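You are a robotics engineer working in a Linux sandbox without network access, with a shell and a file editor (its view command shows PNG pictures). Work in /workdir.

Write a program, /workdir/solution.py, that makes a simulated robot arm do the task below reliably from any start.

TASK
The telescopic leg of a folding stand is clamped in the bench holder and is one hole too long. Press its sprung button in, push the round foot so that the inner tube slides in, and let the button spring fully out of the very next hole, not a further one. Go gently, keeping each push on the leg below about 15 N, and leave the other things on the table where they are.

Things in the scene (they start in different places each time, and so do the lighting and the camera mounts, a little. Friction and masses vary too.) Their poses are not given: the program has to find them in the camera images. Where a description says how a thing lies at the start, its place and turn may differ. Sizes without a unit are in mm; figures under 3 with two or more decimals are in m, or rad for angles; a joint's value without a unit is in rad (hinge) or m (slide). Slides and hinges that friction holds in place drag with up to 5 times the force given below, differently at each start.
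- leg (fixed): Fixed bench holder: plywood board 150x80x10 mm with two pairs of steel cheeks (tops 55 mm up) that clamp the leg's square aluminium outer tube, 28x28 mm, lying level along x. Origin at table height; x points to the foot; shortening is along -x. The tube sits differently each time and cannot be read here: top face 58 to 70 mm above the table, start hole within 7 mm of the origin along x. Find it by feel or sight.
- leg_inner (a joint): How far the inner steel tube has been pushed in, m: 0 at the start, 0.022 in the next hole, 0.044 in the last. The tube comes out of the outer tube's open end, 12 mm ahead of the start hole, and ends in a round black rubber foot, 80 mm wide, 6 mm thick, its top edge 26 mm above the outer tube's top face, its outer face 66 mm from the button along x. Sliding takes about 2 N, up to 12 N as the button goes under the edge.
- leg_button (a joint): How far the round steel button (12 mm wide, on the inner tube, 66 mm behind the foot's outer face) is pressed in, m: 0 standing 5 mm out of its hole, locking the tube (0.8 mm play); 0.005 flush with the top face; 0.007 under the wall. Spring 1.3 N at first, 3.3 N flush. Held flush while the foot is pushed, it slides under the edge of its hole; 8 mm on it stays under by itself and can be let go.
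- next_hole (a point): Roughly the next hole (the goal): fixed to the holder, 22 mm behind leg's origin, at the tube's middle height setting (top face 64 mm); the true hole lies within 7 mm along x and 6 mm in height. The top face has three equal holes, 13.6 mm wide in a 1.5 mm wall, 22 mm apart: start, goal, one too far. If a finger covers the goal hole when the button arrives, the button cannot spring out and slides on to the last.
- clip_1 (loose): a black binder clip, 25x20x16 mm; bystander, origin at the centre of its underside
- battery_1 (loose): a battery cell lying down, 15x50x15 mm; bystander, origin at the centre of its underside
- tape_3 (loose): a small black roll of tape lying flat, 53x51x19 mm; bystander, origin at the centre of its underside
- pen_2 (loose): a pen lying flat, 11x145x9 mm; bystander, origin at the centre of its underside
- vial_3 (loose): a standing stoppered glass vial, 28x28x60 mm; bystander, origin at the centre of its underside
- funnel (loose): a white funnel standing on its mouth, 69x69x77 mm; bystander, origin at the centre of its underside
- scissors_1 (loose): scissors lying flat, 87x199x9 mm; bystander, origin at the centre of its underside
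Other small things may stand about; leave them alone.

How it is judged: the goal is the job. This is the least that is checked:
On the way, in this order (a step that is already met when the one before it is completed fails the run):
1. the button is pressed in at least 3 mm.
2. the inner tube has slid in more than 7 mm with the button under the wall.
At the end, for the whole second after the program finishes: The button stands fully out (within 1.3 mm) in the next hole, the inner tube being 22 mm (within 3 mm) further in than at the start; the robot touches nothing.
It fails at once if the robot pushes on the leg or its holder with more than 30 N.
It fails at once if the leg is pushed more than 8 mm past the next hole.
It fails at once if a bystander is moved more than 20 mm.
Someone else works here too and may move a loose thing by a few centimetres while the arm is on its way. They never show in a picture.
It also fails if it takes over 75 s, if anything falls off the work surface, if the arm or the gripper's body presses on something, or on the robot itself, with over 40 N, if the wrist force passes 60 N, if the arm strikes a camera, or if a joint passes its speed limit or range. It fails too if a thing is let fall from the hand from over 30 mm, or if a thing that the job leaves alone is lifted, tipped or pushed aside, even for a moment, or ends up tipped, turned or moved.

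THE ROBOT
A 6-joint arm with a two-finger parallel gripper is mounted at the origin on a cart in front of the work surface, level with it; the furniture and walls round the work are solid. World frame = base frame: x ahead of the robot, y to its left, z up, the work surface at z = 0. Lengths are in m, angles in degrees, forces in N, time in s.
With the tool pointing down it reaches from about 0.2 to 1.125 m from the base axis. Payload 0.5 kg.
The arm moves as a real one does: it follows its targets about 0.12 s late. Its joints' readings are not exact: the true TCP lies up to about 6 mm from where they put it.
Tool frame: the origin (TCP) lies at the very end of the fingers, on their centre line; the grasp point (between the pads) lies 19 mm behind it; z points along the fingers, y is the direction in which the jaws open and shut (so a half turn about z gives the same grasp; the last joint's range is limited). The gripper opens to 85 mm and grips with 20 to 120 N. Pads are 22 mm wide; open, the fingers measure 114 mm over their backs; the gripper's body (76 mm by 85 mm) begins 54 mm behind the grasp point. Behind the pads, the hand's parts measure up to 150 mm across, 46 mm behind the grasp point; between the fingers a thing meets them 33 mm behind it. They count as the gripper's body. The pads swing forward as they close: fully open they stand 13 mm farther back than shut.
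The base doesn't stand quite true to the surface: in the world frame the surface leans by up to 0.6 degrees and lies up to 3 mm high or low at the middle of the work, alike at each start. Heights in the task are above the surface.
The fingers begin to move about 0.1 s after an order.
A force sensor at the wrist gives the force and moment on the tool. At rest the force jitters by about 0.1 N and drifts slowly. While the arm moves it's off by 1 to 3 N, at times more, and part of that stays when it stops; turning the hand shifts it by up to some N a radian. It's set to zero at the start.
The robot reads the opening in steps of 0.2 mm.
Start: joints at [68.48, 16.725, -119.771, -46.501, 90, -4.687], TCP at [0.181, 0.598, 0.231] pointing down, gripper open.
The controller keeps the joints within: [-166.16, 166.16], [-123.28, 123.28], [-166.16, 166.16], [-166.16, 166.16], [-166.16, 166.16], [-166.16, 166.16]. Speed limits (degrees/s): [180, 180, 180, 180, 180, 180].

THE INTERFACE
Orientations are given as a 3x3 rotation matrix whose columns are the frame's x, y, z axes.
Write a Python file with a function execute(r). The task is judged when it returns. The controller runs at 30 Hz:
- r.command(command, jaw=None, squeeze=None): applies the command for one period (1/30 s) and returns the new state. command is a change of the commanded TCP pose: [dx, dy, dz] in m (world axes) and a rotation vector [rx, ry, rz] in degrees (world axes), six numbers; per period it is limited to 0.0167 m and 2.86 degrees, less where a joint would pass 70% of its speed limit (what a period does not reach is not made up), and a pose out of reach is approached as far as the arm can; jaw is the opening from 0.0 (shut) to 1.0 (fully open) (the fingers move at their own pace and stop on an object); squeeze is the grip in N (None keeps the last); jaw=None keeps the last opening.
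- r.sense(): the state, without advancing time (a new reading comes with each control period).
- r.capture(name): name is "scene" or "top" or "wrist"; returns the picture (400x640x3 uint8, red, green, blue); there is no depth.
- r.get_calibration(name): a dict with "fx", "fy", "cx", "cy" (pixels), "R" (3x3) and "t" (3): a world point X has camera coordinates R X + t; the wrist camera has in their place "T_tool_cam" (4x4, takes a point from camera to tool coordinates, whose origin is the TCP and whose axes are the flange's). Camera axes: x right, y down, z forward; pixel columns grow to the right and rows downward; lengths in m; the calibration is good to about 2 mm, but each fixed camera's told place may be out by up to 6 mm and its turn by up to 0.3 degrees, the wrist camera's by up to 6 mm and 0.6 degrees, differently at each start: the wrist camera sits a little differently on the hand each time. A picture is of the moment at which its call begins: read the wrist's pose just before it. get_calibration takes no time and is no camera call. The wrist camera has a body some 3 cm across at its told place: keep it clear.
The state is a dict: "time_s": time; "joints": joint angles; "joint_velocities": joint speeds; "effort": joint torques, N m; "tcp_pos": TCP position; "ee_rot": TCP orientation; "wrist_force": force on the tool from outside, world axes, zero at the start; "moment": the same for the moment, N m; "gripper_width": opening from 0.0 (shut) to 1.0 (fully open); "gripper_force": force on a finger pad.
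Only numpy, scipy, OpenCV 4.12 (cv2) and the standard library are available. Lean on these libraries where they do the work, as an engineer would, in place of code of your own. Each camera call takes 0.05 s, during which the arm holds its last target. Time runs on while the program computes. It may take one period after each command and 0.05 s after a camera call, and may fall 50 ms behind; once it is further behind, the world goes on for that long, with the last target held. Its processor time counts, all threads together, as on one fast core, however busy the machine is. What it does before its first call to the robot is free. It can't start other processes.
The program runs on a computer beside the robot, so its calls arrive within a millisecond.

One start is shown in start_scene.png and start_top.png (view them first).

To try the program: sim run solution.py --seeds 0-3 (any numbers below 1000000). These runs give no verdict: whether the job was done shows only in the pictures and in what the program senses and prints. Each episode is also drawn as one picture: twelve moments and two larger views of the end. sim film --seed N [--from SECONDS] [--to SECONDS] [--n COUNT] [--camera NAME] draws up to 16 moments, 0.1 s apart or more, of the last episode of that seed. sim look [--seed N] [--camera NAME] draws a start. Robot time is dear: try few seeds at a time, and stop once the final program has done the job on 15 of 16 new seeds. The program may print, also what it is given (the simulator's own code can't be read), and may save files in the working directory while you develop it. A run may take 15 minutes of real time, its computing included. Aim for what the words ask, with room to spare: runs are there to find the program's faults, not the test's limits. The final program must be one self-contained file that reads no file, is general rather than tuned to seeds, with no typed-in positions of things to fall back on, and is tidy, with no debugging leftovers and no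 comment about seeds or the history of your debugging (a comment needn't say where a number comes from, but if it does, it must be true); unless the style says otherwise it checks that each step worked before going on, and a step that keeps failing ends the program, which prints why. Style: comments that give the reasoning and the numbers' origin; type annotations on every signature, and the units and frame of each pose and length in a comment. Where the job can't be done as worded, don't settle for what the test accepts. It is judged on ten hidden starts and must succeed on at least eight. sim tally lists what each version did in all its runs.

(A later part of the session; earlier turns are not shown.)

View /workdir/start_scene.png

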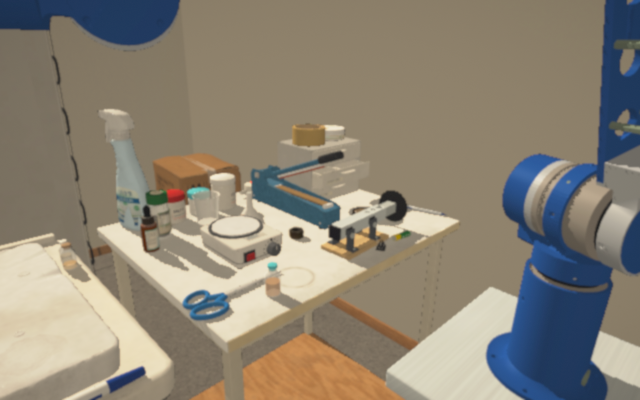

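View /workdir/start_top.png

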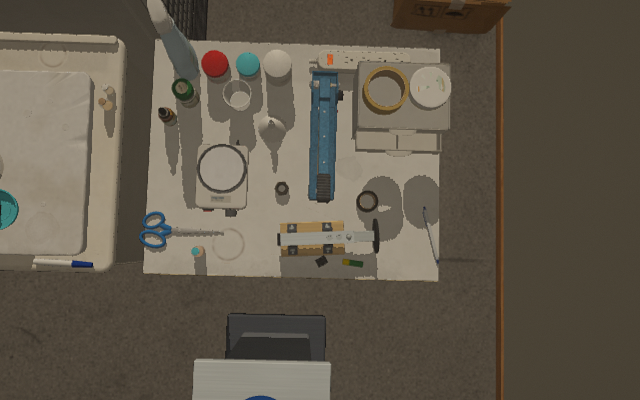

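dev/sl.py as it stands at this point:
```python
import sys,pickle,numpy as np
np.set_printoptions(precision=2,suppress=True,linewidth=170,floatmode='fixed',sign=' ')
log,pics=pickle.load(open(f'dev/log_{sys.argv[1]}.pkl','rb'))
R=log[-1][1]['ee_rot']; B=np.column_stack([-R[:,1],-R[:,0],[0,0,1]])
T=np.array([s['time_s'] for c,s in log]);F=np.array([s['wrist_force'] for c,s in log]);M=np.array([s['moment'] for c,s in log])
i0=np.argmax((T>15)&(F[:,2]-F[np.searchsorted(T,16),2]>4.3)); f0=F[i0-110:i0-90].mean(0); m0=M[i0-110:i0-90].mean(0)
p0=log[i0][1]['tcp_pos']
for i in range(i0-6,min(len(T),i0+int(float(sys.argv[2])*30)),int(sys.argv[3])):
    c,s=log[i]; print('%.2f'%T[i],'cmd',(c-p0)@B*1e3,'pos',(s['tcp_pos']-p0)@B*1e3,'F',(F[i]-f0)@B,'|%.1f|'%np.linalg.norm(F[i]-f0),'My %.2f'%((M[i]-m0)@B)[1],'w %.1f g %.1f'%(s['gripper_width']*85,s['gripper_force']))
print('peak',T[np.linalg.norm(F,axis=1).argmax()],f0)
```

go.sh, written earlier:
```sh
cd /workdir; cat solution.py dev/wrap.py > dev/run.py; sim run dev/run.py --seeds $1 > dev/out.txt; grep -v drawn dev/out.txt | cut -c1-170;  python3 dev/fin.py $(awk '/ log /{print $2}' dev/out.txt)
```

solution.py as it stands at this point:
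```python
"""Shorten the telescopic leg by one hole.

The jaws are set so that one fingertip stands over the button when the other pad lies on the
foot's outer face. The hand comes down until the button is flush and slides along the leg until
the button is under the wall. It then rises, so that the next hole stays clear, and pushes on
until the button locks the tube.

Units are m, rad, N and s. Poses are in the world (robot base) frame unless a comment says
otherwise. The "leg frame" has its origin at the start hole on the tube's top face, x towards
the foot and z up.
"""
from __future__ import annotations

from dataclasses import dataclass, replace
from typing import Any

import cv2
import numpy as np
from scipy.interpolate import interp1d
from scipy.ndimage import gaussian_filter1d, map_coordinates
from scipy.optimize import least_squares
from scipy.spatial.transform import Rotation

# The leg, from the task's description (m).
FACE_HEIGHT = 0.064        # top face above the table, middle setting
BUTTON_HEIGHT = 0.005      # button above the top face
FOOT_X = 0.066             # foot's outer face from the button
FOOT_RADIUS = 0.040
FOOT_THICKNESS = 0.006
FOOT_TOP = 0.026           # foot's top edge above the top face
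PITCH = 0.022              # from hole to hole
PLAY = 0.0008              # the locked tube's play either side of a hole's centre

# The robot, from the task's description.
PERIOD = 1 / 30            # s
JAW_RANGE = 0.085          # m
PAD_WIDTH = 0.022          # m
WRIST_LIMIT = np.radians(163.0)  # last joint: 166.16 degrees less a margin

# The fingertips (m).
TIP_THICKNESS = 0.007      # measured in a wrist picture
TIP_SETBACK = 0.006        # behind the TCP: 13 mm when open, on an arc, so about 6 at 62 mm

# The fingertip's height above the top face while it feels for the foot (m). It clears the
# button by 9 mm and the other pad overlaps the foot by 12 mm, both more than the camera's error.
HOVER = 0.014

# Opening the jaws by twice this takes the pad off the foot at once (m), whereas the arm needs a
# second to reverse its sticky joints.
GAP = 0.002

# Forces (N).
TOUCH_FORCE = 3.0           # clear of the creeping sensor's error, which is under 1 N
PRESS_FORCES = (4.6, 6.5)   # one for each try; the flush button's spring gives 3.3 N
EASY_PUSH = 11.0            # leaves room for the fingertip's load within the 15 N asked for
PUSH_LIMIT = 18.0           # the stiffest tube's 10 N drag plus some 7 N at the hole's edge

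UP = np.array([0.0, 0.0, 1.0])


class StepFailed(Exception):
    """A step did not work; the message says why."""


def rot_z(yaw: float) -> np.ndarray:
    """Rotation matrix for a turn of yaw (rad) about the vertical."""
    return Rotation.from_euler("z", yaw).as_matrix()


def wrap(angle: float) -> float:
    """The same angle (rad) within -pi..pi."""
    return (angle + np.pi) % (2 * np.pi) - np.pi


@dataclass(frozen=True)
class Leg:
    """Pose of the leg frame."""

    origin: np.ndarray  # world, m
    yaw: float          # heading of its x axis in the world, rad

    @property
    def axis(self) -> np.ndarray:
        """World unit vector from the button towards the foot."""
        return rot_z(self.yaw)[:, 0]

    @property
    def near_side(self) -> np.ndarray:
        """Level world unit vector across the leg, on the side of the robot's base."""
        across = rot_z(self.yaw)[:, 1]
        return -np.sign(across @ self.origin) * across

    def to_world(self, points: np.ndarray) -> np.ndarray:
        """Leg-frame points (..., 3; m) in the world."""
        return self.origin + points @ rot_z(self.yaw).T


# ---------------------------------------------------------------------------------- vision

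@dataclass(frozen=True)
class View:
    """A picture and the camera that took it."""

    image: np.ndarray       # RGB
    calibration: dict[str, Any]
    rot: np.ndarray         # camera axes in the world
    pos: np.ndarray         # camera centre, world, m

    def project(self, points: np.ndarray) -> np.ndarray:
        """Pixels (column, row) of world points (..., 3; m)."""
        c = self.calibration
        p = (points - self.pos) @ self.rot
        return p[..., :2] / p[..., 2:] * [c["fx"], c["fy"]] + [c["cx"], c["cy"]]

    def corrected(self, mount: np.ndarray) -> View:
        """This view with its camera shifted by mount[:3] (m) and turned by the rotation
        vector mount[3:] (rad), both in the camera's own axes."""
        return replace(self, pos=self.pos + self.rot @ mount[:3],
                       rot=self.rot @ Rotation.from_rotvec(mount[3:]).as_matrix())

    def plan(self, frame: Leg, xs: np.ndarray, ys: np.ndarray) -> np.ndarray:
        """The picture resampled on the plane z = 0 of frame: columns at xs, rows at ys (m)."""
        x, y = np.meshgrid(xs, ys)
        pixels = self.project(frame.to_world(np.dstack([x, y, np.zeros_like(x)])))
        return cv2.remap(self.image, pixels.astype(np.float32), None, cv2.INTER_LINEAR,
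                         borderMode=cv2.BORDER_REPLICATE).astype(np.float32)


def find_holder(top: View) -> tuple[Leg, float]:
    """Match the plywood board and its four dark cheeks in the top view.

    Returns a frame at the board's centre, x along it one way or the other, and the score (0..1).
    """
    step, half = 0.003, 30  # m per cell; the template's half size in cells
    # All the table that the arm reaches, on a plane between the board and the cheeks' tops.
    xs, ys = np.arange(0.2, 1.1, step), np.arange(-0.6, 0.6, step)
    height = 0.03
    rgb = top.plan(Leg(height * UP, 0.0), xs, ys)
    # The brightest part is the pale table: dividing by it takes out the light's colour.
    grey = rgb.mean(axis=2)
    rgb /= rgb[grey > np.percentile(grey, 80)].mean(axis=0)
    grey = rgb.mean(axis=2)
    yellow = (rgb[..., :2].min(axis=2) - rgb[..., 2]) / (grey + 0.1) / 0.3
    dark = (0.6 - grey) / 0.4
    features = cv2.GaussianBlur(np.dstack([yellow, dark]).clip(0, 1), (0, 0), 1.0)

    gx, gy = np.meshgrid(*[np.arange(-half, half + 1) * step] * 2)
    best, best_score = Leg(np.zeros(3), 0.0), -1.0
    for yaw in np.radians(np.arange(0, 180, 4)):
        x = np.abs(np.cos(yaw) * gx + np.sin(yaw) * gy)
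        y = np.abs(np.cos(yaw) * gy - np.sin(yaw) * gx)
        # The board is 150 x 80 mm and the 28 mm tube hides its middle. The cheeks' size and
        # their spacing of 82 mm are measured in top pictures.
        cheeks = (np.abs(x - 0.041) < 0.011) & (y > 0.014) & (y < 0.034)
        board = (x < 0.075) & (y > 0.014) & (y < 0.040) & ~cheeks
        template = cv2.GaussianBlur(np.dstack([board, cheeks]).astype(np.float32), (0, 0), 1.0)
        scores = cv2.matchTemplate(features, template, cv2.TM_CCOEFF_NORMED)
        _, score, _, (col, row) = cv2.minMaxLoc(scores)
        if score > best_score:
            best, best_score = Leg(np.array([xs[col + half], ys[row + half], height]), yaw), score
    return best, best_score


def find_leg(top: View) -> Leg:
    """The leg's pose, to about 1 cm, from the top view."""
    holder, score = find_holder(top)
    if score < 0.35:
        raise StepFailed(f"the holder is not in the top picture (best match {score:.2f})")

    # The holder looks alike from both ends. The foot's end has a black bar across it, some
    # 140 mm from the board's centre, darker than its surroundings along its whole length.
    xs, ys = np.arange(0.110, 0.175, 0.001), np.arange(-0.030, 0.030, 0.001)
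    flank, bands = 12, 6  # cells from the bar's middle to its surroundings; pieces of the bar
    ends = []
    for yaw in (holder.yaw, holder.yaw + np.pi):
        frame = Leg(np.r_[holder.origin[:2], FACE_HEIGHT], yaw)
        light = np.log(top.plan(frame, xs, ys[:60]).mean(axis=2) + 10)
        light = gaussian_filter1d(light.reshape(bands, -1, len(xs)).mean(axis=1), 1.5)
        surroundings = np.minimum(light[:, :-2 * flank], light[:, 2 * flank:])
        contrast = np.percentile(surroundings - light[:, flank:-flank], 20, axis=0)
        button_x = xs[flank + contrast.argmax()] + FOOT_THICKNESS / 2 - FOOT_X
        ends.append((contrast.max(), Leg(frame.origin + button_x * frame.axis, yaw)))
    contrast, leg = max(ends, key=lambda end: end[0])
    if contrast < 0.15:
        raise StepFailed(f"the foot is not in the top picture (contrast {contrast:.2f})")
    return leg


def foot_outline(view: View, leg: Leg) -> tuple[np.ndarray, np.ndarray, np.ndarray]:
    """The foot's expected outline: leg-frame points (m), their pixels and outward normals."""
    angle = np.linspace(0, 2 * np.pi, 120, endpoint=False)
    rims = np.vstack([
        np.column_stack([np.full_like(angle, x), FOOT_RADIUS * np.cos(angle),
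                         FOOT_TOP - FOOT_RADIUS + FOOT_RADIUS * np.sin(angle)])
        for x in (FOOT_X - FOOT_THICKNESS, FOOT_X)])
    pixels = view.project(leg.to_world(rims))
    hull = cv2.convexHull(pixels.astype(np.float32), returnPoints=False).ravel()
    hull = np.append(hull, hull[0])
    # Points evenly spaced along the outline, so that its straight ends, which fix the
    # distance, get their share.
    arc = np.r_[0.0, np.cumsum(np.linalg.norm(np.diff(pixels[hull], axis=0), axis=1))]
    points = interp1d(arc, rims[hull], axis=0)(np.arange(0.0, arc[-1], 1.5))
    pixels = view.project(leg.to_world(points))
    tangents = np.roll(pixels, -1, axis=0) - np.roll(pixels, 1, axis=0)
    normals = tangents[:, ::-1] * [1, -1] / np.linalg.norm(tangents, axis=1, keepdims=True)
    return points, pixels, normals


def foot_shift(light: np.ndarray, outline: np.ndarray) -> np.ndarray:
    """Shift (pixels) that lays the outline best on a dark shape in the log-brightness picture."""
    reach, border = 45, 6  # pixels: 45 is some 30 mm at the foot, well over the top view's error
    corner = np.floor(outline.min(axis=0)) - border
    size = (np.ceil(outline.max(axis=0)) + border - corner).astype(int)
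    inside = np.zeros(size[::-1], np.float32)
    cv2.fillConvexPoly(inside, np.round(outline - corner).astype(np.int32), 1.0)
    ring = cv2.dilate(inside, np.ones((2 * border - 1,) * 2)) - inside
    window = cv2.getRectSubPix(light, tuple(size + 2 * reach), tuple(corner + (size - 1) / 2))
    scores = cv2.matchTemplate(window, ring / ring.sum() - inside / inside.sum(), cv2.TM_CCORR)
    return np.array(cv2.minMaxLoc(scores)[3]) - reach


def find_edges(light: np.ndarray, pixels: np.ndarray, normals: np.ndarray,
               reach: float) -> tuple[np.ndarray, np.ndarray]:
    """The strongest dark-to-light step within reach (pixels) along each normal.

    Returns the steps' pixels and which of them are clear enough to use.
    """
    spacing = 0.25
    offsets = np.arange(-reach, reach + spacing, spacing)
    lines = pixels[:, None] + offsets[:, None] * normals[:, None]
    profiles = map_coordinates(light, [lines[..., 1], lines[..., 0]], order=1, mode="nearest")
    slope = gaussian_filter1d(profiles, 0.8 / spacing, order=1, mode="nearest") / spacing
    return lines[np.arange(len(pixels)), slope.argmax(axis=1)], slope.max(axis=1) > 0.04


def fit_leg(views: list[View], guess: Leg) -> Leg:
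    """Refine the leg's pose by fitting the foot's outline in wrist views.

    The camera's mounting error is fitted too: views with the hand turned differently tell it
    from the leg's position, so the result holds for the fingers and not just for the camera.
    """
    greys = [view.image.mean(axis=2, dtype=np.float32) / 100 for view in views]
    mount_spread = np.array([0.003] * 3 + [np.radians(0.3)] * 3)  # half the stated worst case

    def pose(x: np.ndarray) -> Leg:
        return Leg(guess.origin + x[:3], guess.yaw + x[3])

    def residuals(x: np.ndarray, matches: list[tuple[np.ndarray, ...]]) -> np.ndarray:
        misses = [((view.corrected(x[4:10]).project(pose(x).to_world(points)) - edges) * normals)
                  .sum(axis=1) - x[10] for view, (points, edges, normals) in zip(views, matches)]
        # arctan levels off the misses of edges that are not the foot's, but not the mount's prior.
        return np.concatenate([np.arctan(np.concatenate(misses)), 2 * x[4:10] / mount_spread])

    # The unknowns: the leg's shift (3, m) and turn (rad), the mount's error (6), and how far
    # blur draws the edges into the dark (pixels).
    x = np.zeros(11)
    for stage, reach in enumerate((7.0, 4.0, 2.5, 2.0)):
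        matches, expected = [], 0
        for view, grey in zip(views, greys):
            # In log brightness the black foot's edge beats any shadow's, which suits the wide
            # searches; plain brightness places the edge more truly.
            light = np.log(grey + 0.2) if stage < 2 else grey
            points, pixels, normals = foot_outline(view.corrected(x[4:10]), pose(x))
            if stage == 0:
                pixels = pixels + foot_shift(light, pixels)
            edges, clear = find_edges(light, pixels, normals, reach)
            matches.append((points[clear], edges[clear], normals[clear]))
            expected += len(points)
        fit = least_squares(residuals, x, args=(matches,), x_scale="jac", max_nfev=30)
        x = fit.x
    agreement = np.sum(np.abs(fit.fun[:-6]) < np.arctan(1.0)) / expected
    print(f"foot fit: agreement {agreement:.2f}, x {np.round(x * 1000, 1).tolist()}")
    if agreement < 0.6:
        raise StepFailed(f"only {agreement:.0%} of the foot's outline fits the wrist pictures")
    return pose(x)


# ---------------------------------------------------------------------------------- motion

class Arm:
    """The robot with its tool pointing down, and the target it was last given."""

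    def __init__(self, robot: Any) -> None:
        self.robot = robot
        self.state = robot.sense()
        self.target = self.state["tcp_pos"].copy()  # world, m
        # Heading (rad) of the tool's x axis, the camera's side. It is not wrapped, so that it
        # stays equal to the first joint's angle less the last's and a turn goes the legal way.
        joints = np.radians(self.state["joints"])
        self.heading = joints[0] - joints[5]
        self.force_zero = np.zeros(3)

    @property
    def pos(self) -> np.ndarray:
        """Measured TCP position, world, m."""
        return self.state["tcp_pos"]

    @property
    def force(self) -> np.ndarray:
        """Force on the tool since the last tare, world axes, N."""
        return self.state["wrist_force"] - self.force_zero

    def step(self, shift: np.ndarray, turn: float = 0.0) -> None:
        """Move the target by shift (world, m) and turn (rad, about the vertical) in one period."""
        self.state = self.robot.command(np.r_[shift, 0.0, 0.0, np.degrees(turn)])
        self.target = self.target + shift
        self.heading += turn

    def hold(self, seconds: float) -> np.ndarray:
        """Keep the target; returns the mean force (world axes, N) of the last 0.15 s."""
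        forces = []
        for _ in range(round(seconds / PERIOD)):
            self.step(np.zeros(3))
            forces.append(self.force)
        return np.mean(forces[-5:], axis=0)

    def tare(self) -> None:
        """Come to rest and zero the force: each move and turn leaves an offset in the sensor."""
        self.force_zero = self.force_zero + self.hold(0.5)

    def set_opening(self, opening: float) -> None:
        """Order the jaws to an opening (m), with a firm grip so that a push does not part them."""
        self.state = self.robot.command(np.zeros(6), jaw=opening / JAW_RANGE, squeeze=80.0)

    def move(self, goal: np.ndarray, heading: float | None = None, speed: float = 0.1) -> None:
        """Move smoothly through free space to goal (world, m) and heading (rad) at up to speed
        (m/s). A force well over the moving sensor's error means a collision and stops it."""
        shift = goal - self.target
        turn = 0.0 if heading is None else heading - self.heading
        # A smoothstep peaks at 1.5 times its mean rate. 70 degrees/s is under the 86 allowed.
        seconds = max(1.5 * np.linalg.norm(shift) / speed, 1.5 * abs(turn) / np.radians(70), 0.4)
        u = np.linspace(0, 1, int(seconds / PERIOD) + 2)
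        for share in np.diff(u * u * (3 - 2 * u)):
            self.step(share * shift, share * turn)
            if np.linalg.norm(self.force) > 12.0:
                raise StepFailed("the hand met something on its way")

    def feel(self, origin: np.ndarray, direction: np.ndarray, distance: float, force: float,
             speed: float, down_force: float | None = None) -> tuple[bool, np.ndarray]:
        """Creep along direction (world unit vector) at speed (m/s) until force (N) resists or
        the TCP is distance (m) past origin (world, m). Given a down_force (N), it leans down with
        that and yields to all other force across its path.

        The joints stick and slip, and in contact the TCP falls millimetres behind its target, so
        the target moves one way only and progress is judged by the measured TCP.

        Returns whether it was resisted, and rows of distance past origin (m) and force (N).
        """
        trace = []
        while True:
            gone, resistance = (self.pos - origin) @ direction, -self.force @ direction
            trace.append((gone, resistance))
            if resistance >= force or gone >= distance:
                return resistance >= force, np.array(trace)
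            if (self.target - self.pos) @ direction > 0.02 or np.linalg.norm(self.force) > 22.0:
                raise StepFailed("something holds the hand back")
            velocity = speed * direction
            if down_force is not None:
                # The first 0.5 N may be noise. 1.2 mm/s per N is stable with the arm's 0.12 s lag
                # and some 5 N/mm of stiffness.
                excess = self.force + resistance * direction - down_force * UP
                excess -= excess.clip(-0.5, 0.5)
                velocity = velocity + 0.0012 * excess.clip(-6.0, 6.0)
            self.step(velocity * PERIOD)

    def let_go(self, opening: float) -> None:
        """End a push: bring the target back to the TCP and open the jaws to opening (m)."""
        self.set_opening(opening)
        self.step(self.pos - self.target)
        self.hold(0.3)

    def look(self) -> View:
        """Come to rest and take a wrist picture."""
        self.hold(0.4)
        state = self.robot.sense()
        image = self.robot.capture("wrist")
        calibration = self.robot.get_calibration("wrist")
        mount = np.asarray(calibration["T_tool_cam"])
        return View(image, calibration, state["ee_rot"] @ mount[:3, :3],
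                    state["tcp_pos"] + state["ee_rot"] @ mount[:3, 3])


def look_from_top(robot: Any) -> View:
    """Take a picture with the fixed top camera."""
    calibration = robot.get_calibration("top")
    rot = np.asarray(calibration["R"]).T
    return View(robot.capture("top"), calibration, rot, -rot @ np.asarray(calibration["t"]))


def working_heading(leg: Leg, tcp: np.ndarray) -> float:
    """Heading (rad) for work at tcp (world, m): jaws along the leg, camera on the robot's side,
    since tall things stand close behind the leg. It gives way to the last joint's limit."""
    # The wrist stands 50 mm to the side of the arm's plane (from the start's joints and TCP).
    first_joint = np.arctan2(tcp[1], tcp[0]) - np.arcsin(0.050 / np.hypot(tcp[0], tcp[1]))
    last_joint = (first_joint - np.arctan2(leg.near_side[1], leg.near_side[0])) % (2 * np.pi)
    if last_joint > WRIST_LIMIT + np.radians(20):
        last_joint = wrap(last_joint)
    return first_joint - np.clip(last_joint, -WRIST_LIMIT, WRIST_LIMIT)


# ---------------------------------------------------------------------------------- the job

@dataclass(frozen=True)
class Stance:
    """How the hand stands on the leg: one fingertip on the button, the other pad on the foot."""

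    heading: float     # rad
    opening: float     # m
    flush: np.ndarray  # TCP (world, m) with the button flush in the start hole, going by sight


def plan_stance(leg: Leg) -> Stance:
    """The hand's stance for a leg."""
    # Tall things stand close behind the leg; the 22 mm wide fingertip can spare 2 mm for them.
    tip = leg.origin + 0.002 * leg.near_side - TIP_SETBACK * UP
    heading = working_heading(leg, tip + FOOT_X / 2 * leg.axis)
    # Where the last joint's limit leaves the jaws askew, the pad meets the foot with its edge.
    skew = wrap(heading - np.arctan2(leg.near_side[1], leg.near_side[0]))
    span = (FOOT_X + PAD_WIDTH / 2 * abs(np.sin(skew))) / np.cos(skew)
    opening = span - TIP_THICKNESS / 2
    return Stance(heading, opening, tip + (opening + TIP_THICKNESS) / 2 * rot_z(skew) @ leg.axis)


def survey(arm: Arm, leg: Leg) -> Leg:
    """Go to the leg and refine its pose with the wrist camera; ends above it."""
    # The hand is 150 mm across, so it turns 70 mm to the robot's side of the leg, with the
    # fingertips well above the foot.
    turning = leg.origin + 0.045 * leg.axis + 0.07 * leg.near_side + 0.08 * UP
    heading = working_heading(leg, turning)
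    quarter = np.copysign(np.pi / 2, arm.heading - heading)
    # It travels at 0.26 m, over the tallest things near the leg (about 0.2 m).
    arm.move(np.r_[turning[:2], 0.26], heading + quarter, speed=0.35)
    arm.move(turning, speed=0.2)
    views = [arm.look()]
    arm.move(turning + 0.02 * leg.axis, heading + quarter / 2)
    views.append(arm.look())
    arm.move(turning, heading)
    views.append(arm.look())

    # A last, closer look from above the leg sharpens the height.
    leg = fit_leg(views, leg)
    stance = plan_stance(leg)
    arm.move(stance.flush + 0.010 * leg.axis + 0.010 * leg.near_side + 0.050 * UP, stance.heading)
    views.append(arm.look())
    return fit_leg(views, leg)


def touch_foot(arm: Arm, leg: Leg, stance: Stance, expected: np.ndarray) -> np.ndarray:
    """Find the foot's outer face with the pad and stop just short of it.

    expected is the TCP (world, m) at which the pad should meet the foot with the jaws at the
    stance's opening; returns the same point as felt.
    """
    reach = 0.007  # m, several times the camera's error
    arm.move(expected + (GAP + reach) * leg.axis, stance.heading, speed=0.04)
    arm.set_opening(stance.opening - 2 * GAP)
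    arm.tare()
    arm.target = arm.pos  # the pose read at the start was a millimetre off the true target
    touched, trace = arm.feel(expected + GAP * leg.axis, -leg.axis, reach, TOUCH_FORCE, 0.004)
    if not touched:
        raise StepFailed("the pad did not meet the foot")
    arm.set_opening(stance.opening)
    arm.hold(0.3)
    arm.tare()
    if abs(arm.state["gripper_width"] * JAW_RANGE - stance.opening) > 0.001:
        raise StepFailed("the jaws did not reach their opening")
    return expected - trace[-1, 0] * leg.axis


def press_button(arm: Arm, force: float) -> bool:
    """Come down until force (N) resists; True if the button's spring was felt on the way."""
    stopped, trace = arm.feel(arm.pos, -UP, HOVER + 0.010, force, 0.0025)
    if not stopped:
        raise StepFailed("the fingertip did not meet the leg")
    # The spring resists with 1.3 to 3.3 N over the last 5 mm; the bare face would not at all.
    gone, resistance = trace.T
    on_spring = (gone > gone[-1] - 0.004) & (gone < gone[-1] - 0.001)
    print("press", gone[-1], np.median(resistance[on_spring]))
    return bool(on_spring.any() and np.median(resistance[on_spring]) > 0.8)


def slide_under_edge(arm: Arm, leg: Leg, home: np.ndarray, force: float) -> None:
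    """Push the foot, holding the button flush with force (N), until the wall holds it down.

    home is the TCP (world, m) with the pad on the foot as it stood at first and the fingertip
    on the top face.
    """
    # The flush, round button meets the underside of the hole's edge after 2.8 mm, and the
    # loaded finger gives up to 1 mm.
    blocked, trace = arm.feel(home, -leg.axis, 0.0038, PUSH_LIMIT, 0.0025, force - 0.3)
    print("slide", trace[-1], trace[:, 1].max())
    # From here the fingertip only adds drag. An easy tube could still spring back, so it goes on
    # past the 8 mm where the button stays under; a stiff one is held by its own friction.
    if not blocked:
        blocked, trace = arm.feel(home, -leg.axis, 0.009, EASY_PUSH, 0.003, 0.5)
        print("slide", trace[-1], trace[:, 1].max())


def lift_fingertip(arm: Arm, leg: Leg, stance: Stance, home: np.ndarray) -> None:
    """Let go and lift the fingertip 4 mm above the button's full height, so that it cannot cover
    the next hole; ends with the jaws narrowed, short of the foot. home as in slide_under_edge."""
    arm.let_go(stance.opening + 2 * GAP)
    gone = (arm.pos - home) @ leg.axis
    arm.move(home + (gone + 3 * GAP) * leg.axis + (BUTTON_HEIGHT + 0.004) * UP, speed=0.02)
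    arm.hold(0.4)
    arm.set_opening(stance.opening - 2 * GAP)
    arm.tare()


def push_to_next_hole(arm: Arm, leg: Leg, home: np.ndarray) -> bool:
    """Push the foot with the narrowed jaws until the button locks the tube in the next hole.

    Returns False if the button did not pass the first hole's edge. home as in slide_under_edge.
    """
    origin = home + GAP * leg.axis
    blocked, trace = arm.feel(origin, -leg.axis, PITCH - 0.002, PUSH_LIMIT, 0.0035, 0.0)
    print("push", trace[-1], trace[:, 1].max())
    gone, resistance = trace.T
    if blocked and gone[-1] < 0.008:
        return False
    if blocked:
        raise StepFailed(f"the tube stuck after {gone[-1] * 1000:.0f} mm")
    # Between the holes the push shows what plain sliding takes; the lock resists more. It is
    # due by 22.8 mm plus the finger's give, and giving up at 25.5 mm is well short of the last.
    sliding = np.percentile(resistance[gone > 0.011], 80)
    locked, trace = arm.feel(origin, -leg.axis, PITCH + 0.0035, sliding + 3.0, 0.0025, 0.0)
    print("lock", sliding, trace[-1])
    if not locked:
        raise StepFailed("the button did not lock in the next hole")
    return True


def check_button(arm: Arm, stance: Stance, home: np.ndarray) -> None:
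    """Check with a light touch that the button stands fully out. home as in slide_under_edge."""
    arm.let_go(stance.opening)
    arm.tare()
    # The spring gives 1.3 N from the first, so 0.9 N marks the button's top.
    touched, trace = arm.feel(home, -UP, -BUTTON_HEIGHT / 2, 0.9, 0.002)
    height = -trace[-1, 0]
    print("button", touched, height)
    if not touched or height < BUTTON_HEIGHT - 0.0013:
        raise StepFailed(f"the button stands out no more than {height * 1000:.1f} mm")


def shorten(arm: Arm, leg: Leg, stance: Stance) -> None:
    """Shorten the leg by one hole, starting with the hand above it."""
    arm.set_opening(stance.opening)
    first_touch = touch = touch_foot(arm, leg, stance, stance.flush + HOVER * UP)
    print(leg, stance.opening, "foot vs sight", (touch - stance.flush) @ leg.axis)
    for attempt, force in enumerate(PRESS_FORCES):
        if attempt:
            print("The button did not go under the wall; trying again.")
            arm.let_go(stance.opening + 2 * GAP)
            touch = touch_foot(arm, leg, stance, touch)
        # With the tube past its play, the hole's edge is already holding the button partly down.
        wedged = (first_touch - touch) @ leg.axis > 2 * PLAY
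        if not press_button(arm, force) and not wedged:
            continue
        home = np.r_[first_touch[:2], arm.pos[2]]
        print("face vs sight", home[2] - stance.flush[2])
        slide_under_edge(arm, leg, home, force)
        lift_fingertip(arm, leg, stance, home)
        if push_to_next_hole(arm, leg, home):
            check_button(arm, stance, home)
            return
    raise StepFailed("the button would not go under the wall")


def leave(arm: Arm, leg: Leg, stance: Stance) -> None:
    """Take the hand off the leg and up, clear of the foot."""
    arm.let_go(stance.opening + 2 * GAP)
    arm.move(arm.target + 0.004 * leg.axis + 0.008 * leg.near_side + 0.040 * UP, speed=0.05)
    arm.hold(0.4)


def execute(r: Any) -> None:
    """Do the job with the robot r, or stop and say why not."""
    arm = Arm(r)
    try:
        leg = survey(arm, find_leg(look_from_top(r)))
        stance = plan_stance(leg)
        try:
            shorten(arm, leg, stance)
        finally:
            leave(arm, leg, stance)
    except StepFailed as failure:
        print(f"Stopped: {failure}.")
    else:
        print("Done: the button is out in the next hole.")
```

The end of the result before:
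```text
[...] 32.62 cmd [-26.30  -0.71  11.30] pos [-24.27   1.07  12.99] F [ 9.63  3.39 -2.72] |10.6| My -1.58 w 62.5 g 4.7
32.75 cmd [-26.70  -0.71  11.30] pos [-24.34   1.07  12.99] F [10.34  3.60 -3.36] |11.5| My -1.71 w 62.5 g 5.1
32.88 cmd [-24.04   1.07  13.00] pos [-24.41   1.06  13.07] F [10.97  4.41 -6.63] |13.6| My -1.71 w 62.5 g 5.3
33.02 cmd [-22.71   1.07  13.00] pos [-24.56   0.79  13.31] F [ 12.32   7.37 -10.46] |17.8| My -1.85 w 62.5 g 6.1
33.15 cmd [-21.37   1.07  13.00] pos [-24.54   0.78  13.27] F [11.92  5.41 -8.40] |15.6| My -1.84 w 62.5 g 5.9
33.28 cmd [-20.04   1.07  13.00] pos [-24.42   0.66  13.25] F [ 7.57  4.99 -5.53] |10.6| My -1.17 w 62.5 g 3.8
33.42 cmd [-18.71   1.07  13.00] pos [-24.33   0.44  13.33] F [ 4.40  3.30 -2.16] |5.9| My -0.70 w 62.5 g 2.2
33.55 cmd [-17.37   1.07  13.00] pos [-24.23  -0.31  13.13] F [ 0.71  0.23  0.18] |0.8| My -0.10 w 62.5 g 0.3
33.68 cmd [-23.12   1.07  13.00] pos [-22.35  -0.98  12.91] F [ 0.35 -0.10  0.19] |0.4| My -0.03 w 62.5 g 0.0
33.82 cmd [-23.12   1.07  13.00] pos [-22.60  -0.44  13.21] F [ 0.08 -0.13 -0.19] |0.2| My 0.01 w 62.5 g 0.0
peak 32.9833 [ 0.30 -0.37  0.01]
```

```bash
cd /workdir; python3 - <<'E'
s=open('solution.py').read()
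def rep(a,b):
    global s
    assert a in s, a
    s=s.replace(a,b)
rep('''             speed: float, down_force: float | None = None) -> tuple[bool, np.ndarray]:
        """Creep along direction (world unit vector) at speed (m/s) until force (N) resists or
        the TCP is distance (m) past origin (world, m). Given a down_force (N), it leans down with
        that and yields to all other force across its path.
''','''             speed: float, slack: float = np.inf) -> tuple[bool, np.ndarray]:
        """Creep along direction (world unit vector) at speed (m/s) until force (N) resists or
        the TCP is distance (m) past origin (world, m). It yields to force across its path that
        is over slack (N).
''')
a=s.index("            velocity = speed * direction"); b=s.index("    def look(self")
s=s[:a]+'''            # 0.7 mm/s per N is stable with the arm's 0.12 s lag and some 5 N/mm of stiffness.
            across = self.force + resistance * direction
            give = 0.0007 * (across - across.clip(-slack, slack))
            self.step((speed * direction + give) * PERIOD)

    def let_go(self, back: np.ndarray, opening: float) -> None:
        """End a push: open the jaws to opening (m) and set the target 3 mm behind the TCP, along
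        back (world unit vector), or the unloaded arm would spring after the foot."""
        self.set_opening(opening)
        self.step(self.pos + 0.003 * back - self.target)
        self.hold(0.3)

'''+s[b:]
a=s.index("def slide_under_edge("); b=s.index("def lift_fingertip")
s=s[:a]+'''def slide_under_edge(arm: Arm, leg: Leg, stance: Stance, home: np.ndarray) -> None:
    """Push the foot, holding the button in, until the wall holds the button down.

    home is the TCP (world, m) with the pad on the foot as it stood at first, the jaws at the
    stance's opening and the fingertip on the top face.
    """
    # A fingertip resting on the face drags and catches. Opening the jaws by 1.6 mm swings the tips
    # back by 0.4 mm, a finer lift than the arm can make; the target keeps it from following.
    ease = 0.0016
    arm.set_opening(stance.opening + ease)
    arm.step(((arm.pos - arm.target) @ UP + 0.0002) * UP)
    arm.hold(0.2)
    origin = home - ease / 2 * leg.axis
    # The round button meets the underside of the hole's edge within 3 mm. An easy tube could
    # still spring back from there, so it goes on past the 8 mm where the button stays under; a
    # stiff one is held by its own friction, and takes less force once the fingertip is lifted.
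    for distance, force in ((0.003, 14.0), (0.009, EASY_PUSH)):
        blocked, trace = arm.feel(origin, -leg.axis, distance, force, 0.003, slack=4.5)
        print("slide", trace[-1], trace[:, 1].max())
        if blocked:
            return


'''+s[b:]
rep("slide_under_edge(arm, leg, home, force)","slide_under_edge(arm, leg, stance, home)")
s=s.replace("arm.let_go(stance.opening","arm.let_go(leg.axis, stance.opening")
rep("PUSH_LIMIT, 0.0035, 0.0)","PUSH_LIMIT, 0.0035, slack=2.0)")
rep("sliding + 3.0, 0.0025, 0.0)","sliding + 3.0, 0.0025, slack=2.0)")
a=s.index("def check_button("); b=s.index("def shorten")
s=s[:a]+'''def check_button(arm: Arm, leg: Leg, stance: Stance, home: np.ndarray) -> None:
    """Check with a light touch that the button stands fully out. home as in slide_under_edge."""
    above = arm.pos + 0.001 * leg.axis
    arm.let_go(leg.axis, stance.opening)
    arm.move(above)
    for _ in range(3):
        arm.tare()
        # The spring gives 1.3 N from the first, so 0.9 N marks the button's top. A touch from
        # higher than the button can stand is the sensor's drift.
        touched, trace = arm.feel(home, -UP, -BUTTON_HEIGHT / 2, 0.9, 0.002)
        height = -trace[-1, 0]
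        print("button", touched, height)
        if height < BUTTON_HEIGHT + 0.0013:
            break
    if not touched or abs(height - BUTTON_HEIGHT) > 0.0013:
        raise StepFailed(f"the button's top was not felt 5 mm up (ended at {height * 1000:.1f} mm)")


'''+s[b:]
rep("check_button(arm, stance, home)","check_button(arm, leg, stance, home)")
rep("EASY_PUSH = 11.0 ","EASY_PUSH = 11.5 ")
open('solution.py','w').write(s)
E
bash dev/go.sh 21,28,38,0; python3 dev/sl.py 117213 5 5; python3 dev/sl.py 99716 5 5;python3 dev/sl.py 86587 5 5
```

View /workdir/m.png

```text
seed 21: ran (60.06 s, 1.43 s of it while the program computed)
  peaks (forces smoothed over 0.04 s; joint_speed as a share of its limit): {'wrist_N': 18.62, 'joint_speed': 0.4}
  printed:
    foot fit: agreement 0.92, x [-3.8, -8.7, -5.4, 24.2, -0.7, 0.5, 0.2, 1.9, -4.9, -0.9, 655.5]
    foot fit: agreement 0.90, x [-0.0, -0.1, 0.6, -3.1, -0.0, 0.7, 0.2, 1.7, -7.3, 0.9, 691.0]
    Leg(origin=array([ 0.45005005, -0.12438343,  0.0591969 ]), yaw=np.float64(4.977838834362848)) 0.0625 foot vs sight -9.428685246769547e-05
    press 0.014281916285016141 2.356539241619964
    face vs sight 0.000808483421381366
    slide [2.25527463e-03 1.41229471e+01] 14.122947137153592
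    push [2.74691607e-03 1.81674662e+01] 18.167466217378085
    The button did not go under the wall; trying again.
    press 0.013160721219678019 0.060582064943504835
    face vs sight 0.00078421433069778
    slide [3.06209678e-03 7.48362532e+00] 7.498617707477798
    slide [4.05279137e-03 1.18337725e+01] 11.833772548487223
    push [0.02006407 5.75135061] 12.137549498409308
    lock 8.92632527483041 [ 0.02330889 12.02643519]
    button True 0.005236852644519022
    Done: the button is out in the next hole.
    log 117213
seed 28: ran (41.01 s, 1.51 s of it while the program computed)
  peaks (forces smoothed over 0.04 s; joint_speed as a share of its limit): {'wrist_N': 13.19, 'joint_speed': 0.4}
  printed:
    foot fit: agreement 0.96, x [-0.2, -10.4, -8.2, -17.9, 0.9, 0.6, 0.2, -3.9, 1.0, 0.5, 602.2]
    foot fit: agreement 0.96, x [-0.1, -0.1, 0.8, -4.7, 1.5, 0.9, 0.3, -4.2, -1.1, 3.6, 670.3]
    Leg(origin=array([ 0.45310767, -0.1101228 ,  0.05661388]), yaw=np.float64(4.445377699346317)) 0.06483791756387103 foot vs sight -0.0006600050437055144
    press 0.012330969264460548 2.0596348520479313
    face vs sight 0.002955496020978658
    slide [3.00932064e-03 7.02591831e+00] 7.058874605919866
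    slide [4.02905473e-03 1.16281841e+01] 11.6281840707634
    push [0.02016484 4.28457364] 10.807047393118706
    lock 7.535969417201757 [ 0.02352061 10.61298923]
    button True 0.005136522978841367
    Done: the button is out in the next hole.
    log 99716
seed 38: ran (29.71 s, 1.24 s of it while the program computed)
  peaks (forces smoothed over 0.04 s; joint_speed as a share of its limit): {'wrist_N': 12.31, 'joint_speed': 0.39}
  printed:
    foot fit: agreement 0.92, x [-3.5, -6.8, -4.1, 9.0, -1.5, -2.7, -0.9, 5.6, -2.5, -0.2, 666.3]
    foot fit: agreement 0.89, x [0.0, 0.2, -0.6, 2.9, -1.7, -2.9, -0.9, 5.9, -1.8, -3.0, 604.6]
    Leg(origin=array([ 0.46792447, -0.25564568,  0.05929115]), yaw=np.float64(5.038440022040268)) 0.0625 foot vs sight -4.8319915740909076e-05
    press 0.014814236468305868 2.3744419017203997
    face vs sight 0.0005527517930910414
    slide [3.00872130e-03 6.18723405e+00] 8.461624291390759
    slide [4.63932032e-03 1.17150158e+01] 11.715015795773521
    Stopped: the hand met something on its way.
    log 86587
seed 0: ran (39.96 s, 1.29 s of it while the program computed)
  peaks (forces smoothed over 0.04 s; joint_speed as a share of its limit): {'wrist_N': 12.03, 'joint_speed': 0.4}
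  printed:
    foot fit: agreement 0.97, x [-4.9, -1.8, -3.0, 5.6, -2.4, -3.3, -1.1, 4.2, 1.7, 1.7, 814.8]
    foot fit: agreement 0.93, x [0.0, 0.0, -0.4, 1.3, -2.8, -3.5, -1.2, 4.2, 3.3, 1.0, 814.3]
    Leg(origin=array([ 0.45593663, -0.11971295,  0.06063096]), yaw=np.float64(4.7541438276615935)) 0.0625 foot vs sight -0.0008870731239433281
    press 0.0151682553280892 2.373325639190481
    face vs sight -0.0008495696032603459
    slide [3.03401531e-03 8.72252342e+00] 9.103650796755506
    slide [0.00907234 5.71622487] 10.129215384837606
    push [0.02000182 0.93755774] 3.8911235268595985
    lock 3.333426263615421 [0.02228351 6.51093242]
    button True 0.005174495355813533
    Done: the button is out in the next hole.
    log 84544
4 run
20.88 cmd [ 0.51 -0.52 -1.06] pos [-0.01 -0.02  0.49] F [ 0.36  0.72  2.92] |3.0| My 0.08 w 62.5 g 1.5
21.05 cmd [ 0.51 -0.52 -1.48] pos [-0.01 -0.02  0.06] F [-0.00  0.76  3.07] |3.2| My 0.11 w 62.5 g 1.5
21.22 cmd [ 0.51 -0.52 -1.02] pos [ 0.53 -0.03  0.03] F [ 3.03  1.54  3.30] |4.7| My -0.33 w 63.9 g 1.4
21.38 cmd [ 0.41 -0.52 -1.02] pos [ 0.48 -0.10  0.02] F [ 2.52  1.17  2.92] |4.0| My -0.38 w 64.1 g 1.4
21.55 cmd [-0.09 -0.52 -1.02] pos [ 0.49 -0.09  0.02] F [ 2.59  1.00  2.86] |4.0| My -0.37 w 64.1 g 1.4
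21.72 cmd [-0.59 -0.52 -1.02] pos [ 0.48 -0.12  0.01] F [ 2.61  0.98  3.11] |4.2| My -0.40 w 64.1 g 1.5
21.88 cmd [-1.09 -0.52 -1.02] pos [-0.28 -0.55 -0.22] F [ 2.84  1.53  3.01] |4.4| My -0.41 w 64.1 g 1.5
22.05 cmd [-1.59 -0.52 -1.02] pos [-1.12 -0.74 -0.41] F [ 4.10  0.60  3.64] |5.5| My -0.62 w 64.1 g 1.9
22.22 cmd [-2.09 -0.52 -0.99] pos [-1.68 -0.64 -0.45] F [ 5.77 -1.00  5.21] |7.8| My -0.87 w 64.1 g 2.7
22.38 cmd [-2.59 -0.52 -0.86] pos [-2.02 -0.57 -0.46] F [ 6.31 -1.24  5.55] |8.5| My -0.93 w 64.1 g 2.9
22.55 cmd [-3.09 -0.52 -0.76] pos [-2.08 -0.56 -0.43] F [ 7.91 -1.13  4.99] |9.4| My -1.13 w 64.1 g 3.8
22.72 cmd [-3.59 -0.52 -0.72] pos [-2.10 -0.57 -0.41] F [ 9.06 -1.08  4.03] |10.0| My -1.29 w 64.1 g 4.4
22.88 cmd [-4.09 -0.52 -0.72] pos [-2.12 -0.58 -0.38] F [10.24 -1.02  3.25] |10.8| My -1.47 w 64.1 g 5.0
23.05 cmd [-4.59 -0.52 -0.72] pos [-2.14 -0.58 -0.36] F [11.58 -0.99  2.11] |11.8| My -1.63 w 64.1 g 5.5
23.22 cmd [-5.09 -0.52 -0.72] pos [-2.47 -0.56 -0.35] F [11.25 -1.04  2.48] |11.6| My -1.62 w 64.1 g 5.6
23.38 cmd [-5.59 -0.52 -0.72] pos [-2.83 -0.54 -0.34] F [11.77 -1.12  2.82] |12.2| My -1.67 w 64.1 g 5.8
23.55 cmd [-6.09 -0.52 -0.72] pos [-3.06 -0.54 -0.32] F [12.41 -1.06  2.68] |12.7| My -1.78 w 64.1 g 5.8
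23.72 cmd [-6.59 -0.52 -0.72] pos [-3.41 -0.53 -0.32] F [12.45 -1.29  3.10] |12.9| My -1.78 w 64.1 g 6.3
23.88 cmd [-7.09 -0.52 -0.72] pos [-3.76 -0.51 -0.31] F [12.95 -1.63  3.29] |13.5| My -1.82 w 64.1 g 6.6
24.05 cmd [-7.59 -0.52 -0.72] pos [-3.92 -0.52 -0.29] F [13.34 -1.51  3.36] |13.8| My -1.87 w 64.1 g 6.8
24.22 cmd [-8.09 -0.52 -0.72] pos [-4.29 -0.51 -0.28] F [13.84 -1.96  3.55] |14.4| My -1.95 w 64.1 g 7.2
24.38 cmd [-0.64 -1.06 -1.45] pos [-4.31 -0.52 -0.25] F [13.75 -1.49  3.19] |14.2| My -2.01 w 64.1 g 7.1
24.55 cmd [-0.64 -1.06 -1.45] pos [-5.46 -0.69 -0.77] F [ 1.94  1.40  2.88] |3.7| My -0.26 w 66.6 g 1.3
24.72 cmd [-0.60 -1.06 -1.24] pos [-5.43 -0.96 -0.96] F [ 0.62  2.63  2.85] |3.9| My 0.00 w 66.6 g 1.4
24.88 cmd [-0.20 -1.06  0.76] pos [-5.00 -1.07 -1.27] F [-3.78  3.08  4.75] |6.8| My 0.86 w 66.6 g 2.4
25.05 cmd [ 0.39 -1.06  3.80] pos [-4.22 -1.77 -0.56] F [-2.35  2.03  2.24] |3.8| My 0.55 w 66.6 g 1.2
25.22 cmd [ 0.94 -1.07  6.58] pos [-1.22 -2.47  3.42] F [ 0.59  0.21 -0.51] |0.8| My 0.00 w 66.6 g 0.0
25.38 cmd [ 1.18 -1.07  7.80] pos [ 0.38 -1.53  7.41] F [ 0.26 -0.05 -0.15] |0.3| My 0.00 w 66.6 g 0.0
25.55 cmd [ 1.18 -1.07  7.80] pos [ 0.80 -1.07  8.82] F [ 0.10 -0.00  0.01] |0.1| My 0.00 w 66.6 g 0.0
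25.72 cmd [ 1.18 -1.07  7.80] pos [ 0.87 -0.99  8.94] F [ 0.06 -0.12 -0.18] |0.2| My 0.00 w 66.6 g 0.0
25.88 cmd [ 1.18 -1.07  7.80] pos [ 0.88 -0.93  8.95] F [ 0.02 -0.12 -0.20] |0.2| My 0.01 w 66.6 g 0.0
26.05 cmd [ 1.18 -1.07  7.80] pos [ 0.80 -0.83  8.96] F [ 0.08 -0.13 -0.13] |0.2| My 0.01 w 58.4 g 0.0
peak 28.25 [-0.20  0.03  0.08]
20.70 cmd [ 0.83 -0.30 -1.04] pos [-0.01 -0.04  0.46] F [-2.44 -0.83  2.24] |3.4| My 0.54 w 64.8 g 1.5
20.87 cmd [ 0.83 -0.30 -1.46] pos [-0.00 -0.03  0.04] F [-2.39 -0.98  2.79] |3.8| My 0.59 w 64.8 g 1.7
21.03 cmd [ 0.83 -0.30 -1.02] pos [ 0.53 -0.09 -0.01] F [ 0.32  0.01  2.41] |2.4| My 0.14 w 66.3 g 1.4
21.20 cmd [ 0.73 -0.29 -1.02] pos [ 0.56 -0.12 -0.00] F [ 0.17 -0.18  2.23] |2.2| My 0.08 w 66.4 g 1.4
21.37 cmd [ 0.24 -0.21 -1.02] pos [ 0.57 -0.11 -0.01] F [ 0.31  0.05  2.16] |2.2| My 0.08 w 66.4 g 1.4
21.53 cmd [-0.25 -0.14 -1.02] pos [ 0.51 -0.11 -0.01] F [ 0.90 -0.43  2.20] |2.4| My -0.04 w 66.4 g 1.4
21.70 cmd [-0.75 -0.07 -1.02] pos [ 0.42 -0.18 -0.09] F [ 1.60 -0.25  2.40] |2.9| My -0.18 w 66.4 g 1.5
21.87 cmd [-1.24  0.01 -1.02] pos [ 0.35 -0.24 -0.15] F [ 2.32 -0.28  2.61] |3.5| My -0.30 w 66.4 g 1.5
22.03 cmd [-1.74  0.08 -1.02] pos [-0.93 -0.09 -0.22] F [ 1.90 -0.40  2.17] |2.9| My -0.25 w 66.4 g 1.5
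22.20 cmd [-2.23  0.15 -1.02] pos [-1.63  0.04 -0.23] F [ 5.33 -1.19  2.54] |6.0| My -0.83 w 66.4 g 3.2
22.37 cmd [-2.73  0.23 -1.02] pos [-2.11  0.12 -0.23] F [ 5.30 -1.55  2.54] |6.1| My -0.83 w 66.4 g 3.2
22.53 cmd [-3.22  0.30 -1.02] pos [-2.59  0.20 -0.23] F [ 5.25 -1.77  2.80] |6.2| My -0.83 w 66.4 g 3.2
22.70 cmd [-3.72  0.37 -1.02] pos [-3.08  0.28 -0.24] F [ 5.32 -1.79  2.80] |6.3| My -0.83 w 66.4 g 3.2
22.87 cmd [-4.21  0.44 -1.02] pos [-3.57  0.36 -0.24] F [ 5.44 -2.04  2.89] |6.5| My -0.83 w 66.4 g 3.2
23.03 cmd [-4.71  0.52 -1.02] pos [-4.05  0.44 -0.24] F [ 5.48 -2.06  2.93] |6.5| My -0.85 w 66.4 g 3.3
23.20 cmd [-5.20  0.59 -1.02] pos [-4.44  0.51 -0.25] F [ 5.93 -2.15  2.87] |6.9| My -0.97 w 66.4 g 3.5
23.37 cmd [-5.70  0.66 -1.02] pos [-4.68  0.54 -0.25] F [ 6.51 -2.02  2.30] |7.2| My -1.07 w 66.4 g 3.8
23.53 cmd [-6.19  0.74 -1.02] pos [-4.91  0.57 -0.25] F [ 7.35 -2.15  1.87] |7.9| My -1.18 w 66.4 g 4.1
23.70 cmd [-6.68  0.81 -1.02] pos [-5.15  0.62 -0.26] F [ 8.05 -1.74  1.16] |8.3| My -1.31 w 66.4 g 4.5
23.87 cmd [-7.18  0.88 -1.02] pos [-5.36  0.65 -0.26] F [ 8.68 -1.63  0.50] |8.8| My -1.43 w 66.4 g 4.9
24.03 cmd [-7.67  0.96 -1.02] pos [-5.43  0.66 -0.25] F [10.08 -1.83  0.60] |10.3| My -1.59 w 66.4 g 5.6
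24.20 cmd [-1.67 -0.01 -1.44] pos [-5.51  0.67 -0.25] F [ 9.52 -1.29  0.63] |9.6| My -1.51 w 66.4 g 5.6
24.37 cmd [-1.67 -0.01 -1.44] pos [-6.12  0.45 -0.48] F [-0.56 -0.27 -0.72] |0.9| My 0.17 w 68.9 g 0.0
24.53 cmd [-1.61 -0.02 -1.23] pos [-5.35  0.29 -0.49] F [-0.69  0.06 -0.73] |1.0| My 0.18 w 68.9 g 0.0
24.70 cmd [-1.02 -0.11  0.77] pos [-3.86  0.00 -0.49] F [-0.75  0.09 -0.68] |1.0| My 0.17 w 68.9 g 0.0
24.87 cmd [-0.12 -0.26  3.81] pos [-2.42 -1.23  0.01] F [-0.79  0.50 -0.68] |1.2| My 0.17 w 68.9 g 0.0
25.03 cmd [ 0.70 -0.39  6.59] pos [-1.11 -1.43  4.14] F [-0.74 -0.20 -0.92] |1.2| My 0.16 w 68.9 g 0.0
25.20 cmd [ 1.06 -0.45  7.80] pos [-0.30 -1.48  7.57] F [-0.87 -0.12 -1.09] |1.4| My 0.16 w 68.9 g 0.0
25.37 cmd [ 1.06 -0.45  7.80] pos [-0.12 -1.48  8.63] F [-0.77 -0.11 -0.86] |1.2| My 0.17 w 68.9 g 0.0
25.53 cmd [ 1.06 -0.45  7.80] pos [-0.12 -1.52  8.64] F [-0.71 -0.14 -0.77] |1.1| My 0.18 w 68.9 g 0.0
25.70 cmd [ 1.06 -0.45  7.80] pos [-0.11 -1.52  8.63] F [-0.73 -0.28 -0.82] |1.1| My 0.18 w 68.9 g 0.0
25.87 cmd [ 1.06 -0.45  7.80] pos [ 0.20 -0.52  8.94] F [-0.82 -0.20 -0.64] |1.1| My 0.17 w 60.8 g 0.0
peak 34.0667 [-0.07 -0.75  0.78]
21.38 cmd [ 0.68 -0.66 -1.05] pos [-0.02 -0.02  0.47] F [-1.87  1.02  3.04] |3.7| My 0.43 w 62.5 g 1.5
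21.54 cmd [ 0.68 -0.66 -1.47] pos [-0.02 -0.01  0.04] F [-1.84  0.90  3.02] |3.6| My 0.47 w 62.5 g 1.6
21.71 cmd [ 0.68 -0.66 -1.05] pos [ 0.50 -0.03  0.10] F [ 1.52  1.01  2.82] |3.4| My -0.06 w 63.9 g 1.4
21.88 cmd [ 0.58 -0.66 -1.05] pos [ 0.57 -0.12  0.14] F [ 0.30  1.82  2.71] |3.3| My -0.00 w 64.1 g 1.4
22.04 cmd [ 0.08 -0.66 -1.05] pos [ 0.58 -0.12  0.14] F [ 0.52  1.80  2.84] |3.4| My 0.01 w 64.1 g 1.4
22.21 cmd [-0.42 -0.66 -1.05] pos [ 0.57 -0.13  0.14] F [ 0.55  2.14  2.77] |3.5| My -0.03 w 64.1 g 1.4
22.38 cmd [-0.92 -0.66 -1.05] pos [ 0.17 -0.46 -0.05] F [ 2.25  1.98  2.86] |4.1| My -0.31 w 64.1 g 1.5
22.54 cmd [-1.42 -0.66 -1.05] pos [-0.58 -1.01 -0.39] F [ 3.03  2.47  3.48] |5.2| My -0.46 w 64.1 g 1.9
22.71 cmd [-1.92 -0.66 -1.05] pos [-0.74 -1.12 -0.39] F [ 3.50  2.68  4.32] |6.2| My -0.53 w 64.1 g 2.1
22.88 cmd [-2.42 -0.66 -1.03] pos [-0.99 -1.22 -0.39] F [ 4.86  1.64  5.40] |7.5| My -0.77 w 64.1 g 2.6
23.04 cmd [-2.92 -0.66 -0.86] pos [-1.26 -1.20 -0.40] F [ 5.93  0.68  5.99] |8.5| My -0.94 w 64.1 g 3.0
23.21 cmd [-3.42 -0.66 -0.66] pos [-1.40 -1.21 -0.40] F [ 6.56  0.58  6.44] |9.2| My -1.01 w 64.1 g 3.3
23.38 cmd [-3.92 -0.66 -0.40] pos [-1.53 -1.20 -0.40] F [ 7.27  0.47  7.09] |10.2| My -1.12 w 64.1 g 3.6
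23.54 cmd [-4.42 -0.66 -0.06] pos [-1.58 -1.22 -0.41] F [ 8.07  0.20  7.59] |11.1| My -1.24 w 64.1 g 3.8
23.71 cmd [-4.92 -0.66  0.33] pos [-1.75 -1.23 -0.40] F [ 8.12  0.53  7.70] |11.2| My -1.26 w 64.1 g 3.9
23.88 cmd [-5.42 -0.66  0.52] pos [-2.90 -1.31 -0.34] F [ 7.29  1.44  5.14] |9.0| My -1.18 w 64.1 g 3.6
24.04 cmd [-5.92 -0.66  0.60] pos [-3.72 -1.32 -0.35] F [ 6.81  1.40  5.33] |8.8| My -1.13 w 64.1 g 3.5
24.21 cmd [-6.42 -0.66  0.72] pos [-4.50 -1.34 -0.35] F [ 6.16  1.78  5.55] |8.5| My -1.04 w 64.1 g 3.1
24.38 cmd [-6.92 -0.66  0.84] pos [-5.22 -1.36 -0.33] F [ 6.27  2.01  5.00] |8.3| My -1.11 w 64.1 g 3.3
24.54 cmd [-7.42 -0.66  0.88] pos [-5.55 -1.37 -0.30] F [ 7.38  1.75  4.24] |8.7| My -1.28 w 64.1 g 3.8
24.71 cmd [-7.92 -0.66  0.88] pos [-5.77 -1.37 -0.29] F [ 8.09  1.81  3.56] |9.0| My -1.42 w 64.1 g 4.1
24.88 cmd [-8.42 -0.66  0.88] pos [-5.97 -1.36 -0.29] F [ 8.93  1.62  3.04] |9.6| My -1.55 w 64.1 g 4.4
25.04 cmd [-8.92 -0.66  0.88] pos [-6.17 -1.35 -0.30] F [ 9.59  1.40  3.13] |10.2| My -1.66 w 64.1 g 4.8
25.21 cmd [-9.42 -0.66  0.88] pos [-6.27 -1.35 -0.28] F [ 10.38   1.72   2.47] |10.8| My -1.77 w 64.1 g 5.3
25.38 cmd [-9.92 -0.66  0.88] pos [-6.45 -1.34 -0.28] F [ 11.07   1.37   2.78] |11.5| My -1.82 w 64.1 g 5.7
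25.54 cmd [-10.42  -0.66   0.88] pos [-6.69 -1.32 -0.28] F [ 11.34   1.32   3.21] |11.9| My -1.83 w 64.1 g 5.9
25.71 cmd [-3.22 -1.88 -1.51] pos [-6.77 -1.32 -0.26] F [ 11.64   1.54   2.75] |12.1| My -1.89 w 64.1 g 6.1
25.88 cmd [-3.22 -1.88 -1.51] pos [-7.91 -1.55 -0.84] F [ 2.07  0.01  1.99] |2.9| My -0.39 w 66.6 g 1.0
26.04 cmd [-3.18 -1.87 -1.29] pos [-7.96 -1.79 -1.05] F [ 0.91  0.69  0.78] |1.4| My -0.20 w 66.6 g 0.6
26.21 cmd [-2.78 -1.73  0.71] pos [-7.88 -1.82 -1.25] F [-4.27  0.20  5.94] |7.3| My 1.00 w 66.6 g 3.1
26.38 cmd [-4.35 -2.39 -2.61] pos [-7.80 -1.88 -1.35] F [-2.52  1.23  2.79] |4.0| My 0.55 w 66.6 g 1.4
26.54 cmd [-4.35 -2.39 -2.61] pos [-5.59 -1.53 -0.08] F [-0.37 -0.38  0.31] |0.6| My 0.00 w 66.6 g 0.0
peak 26.3083 [ 0.10  0.04  0.09]
```

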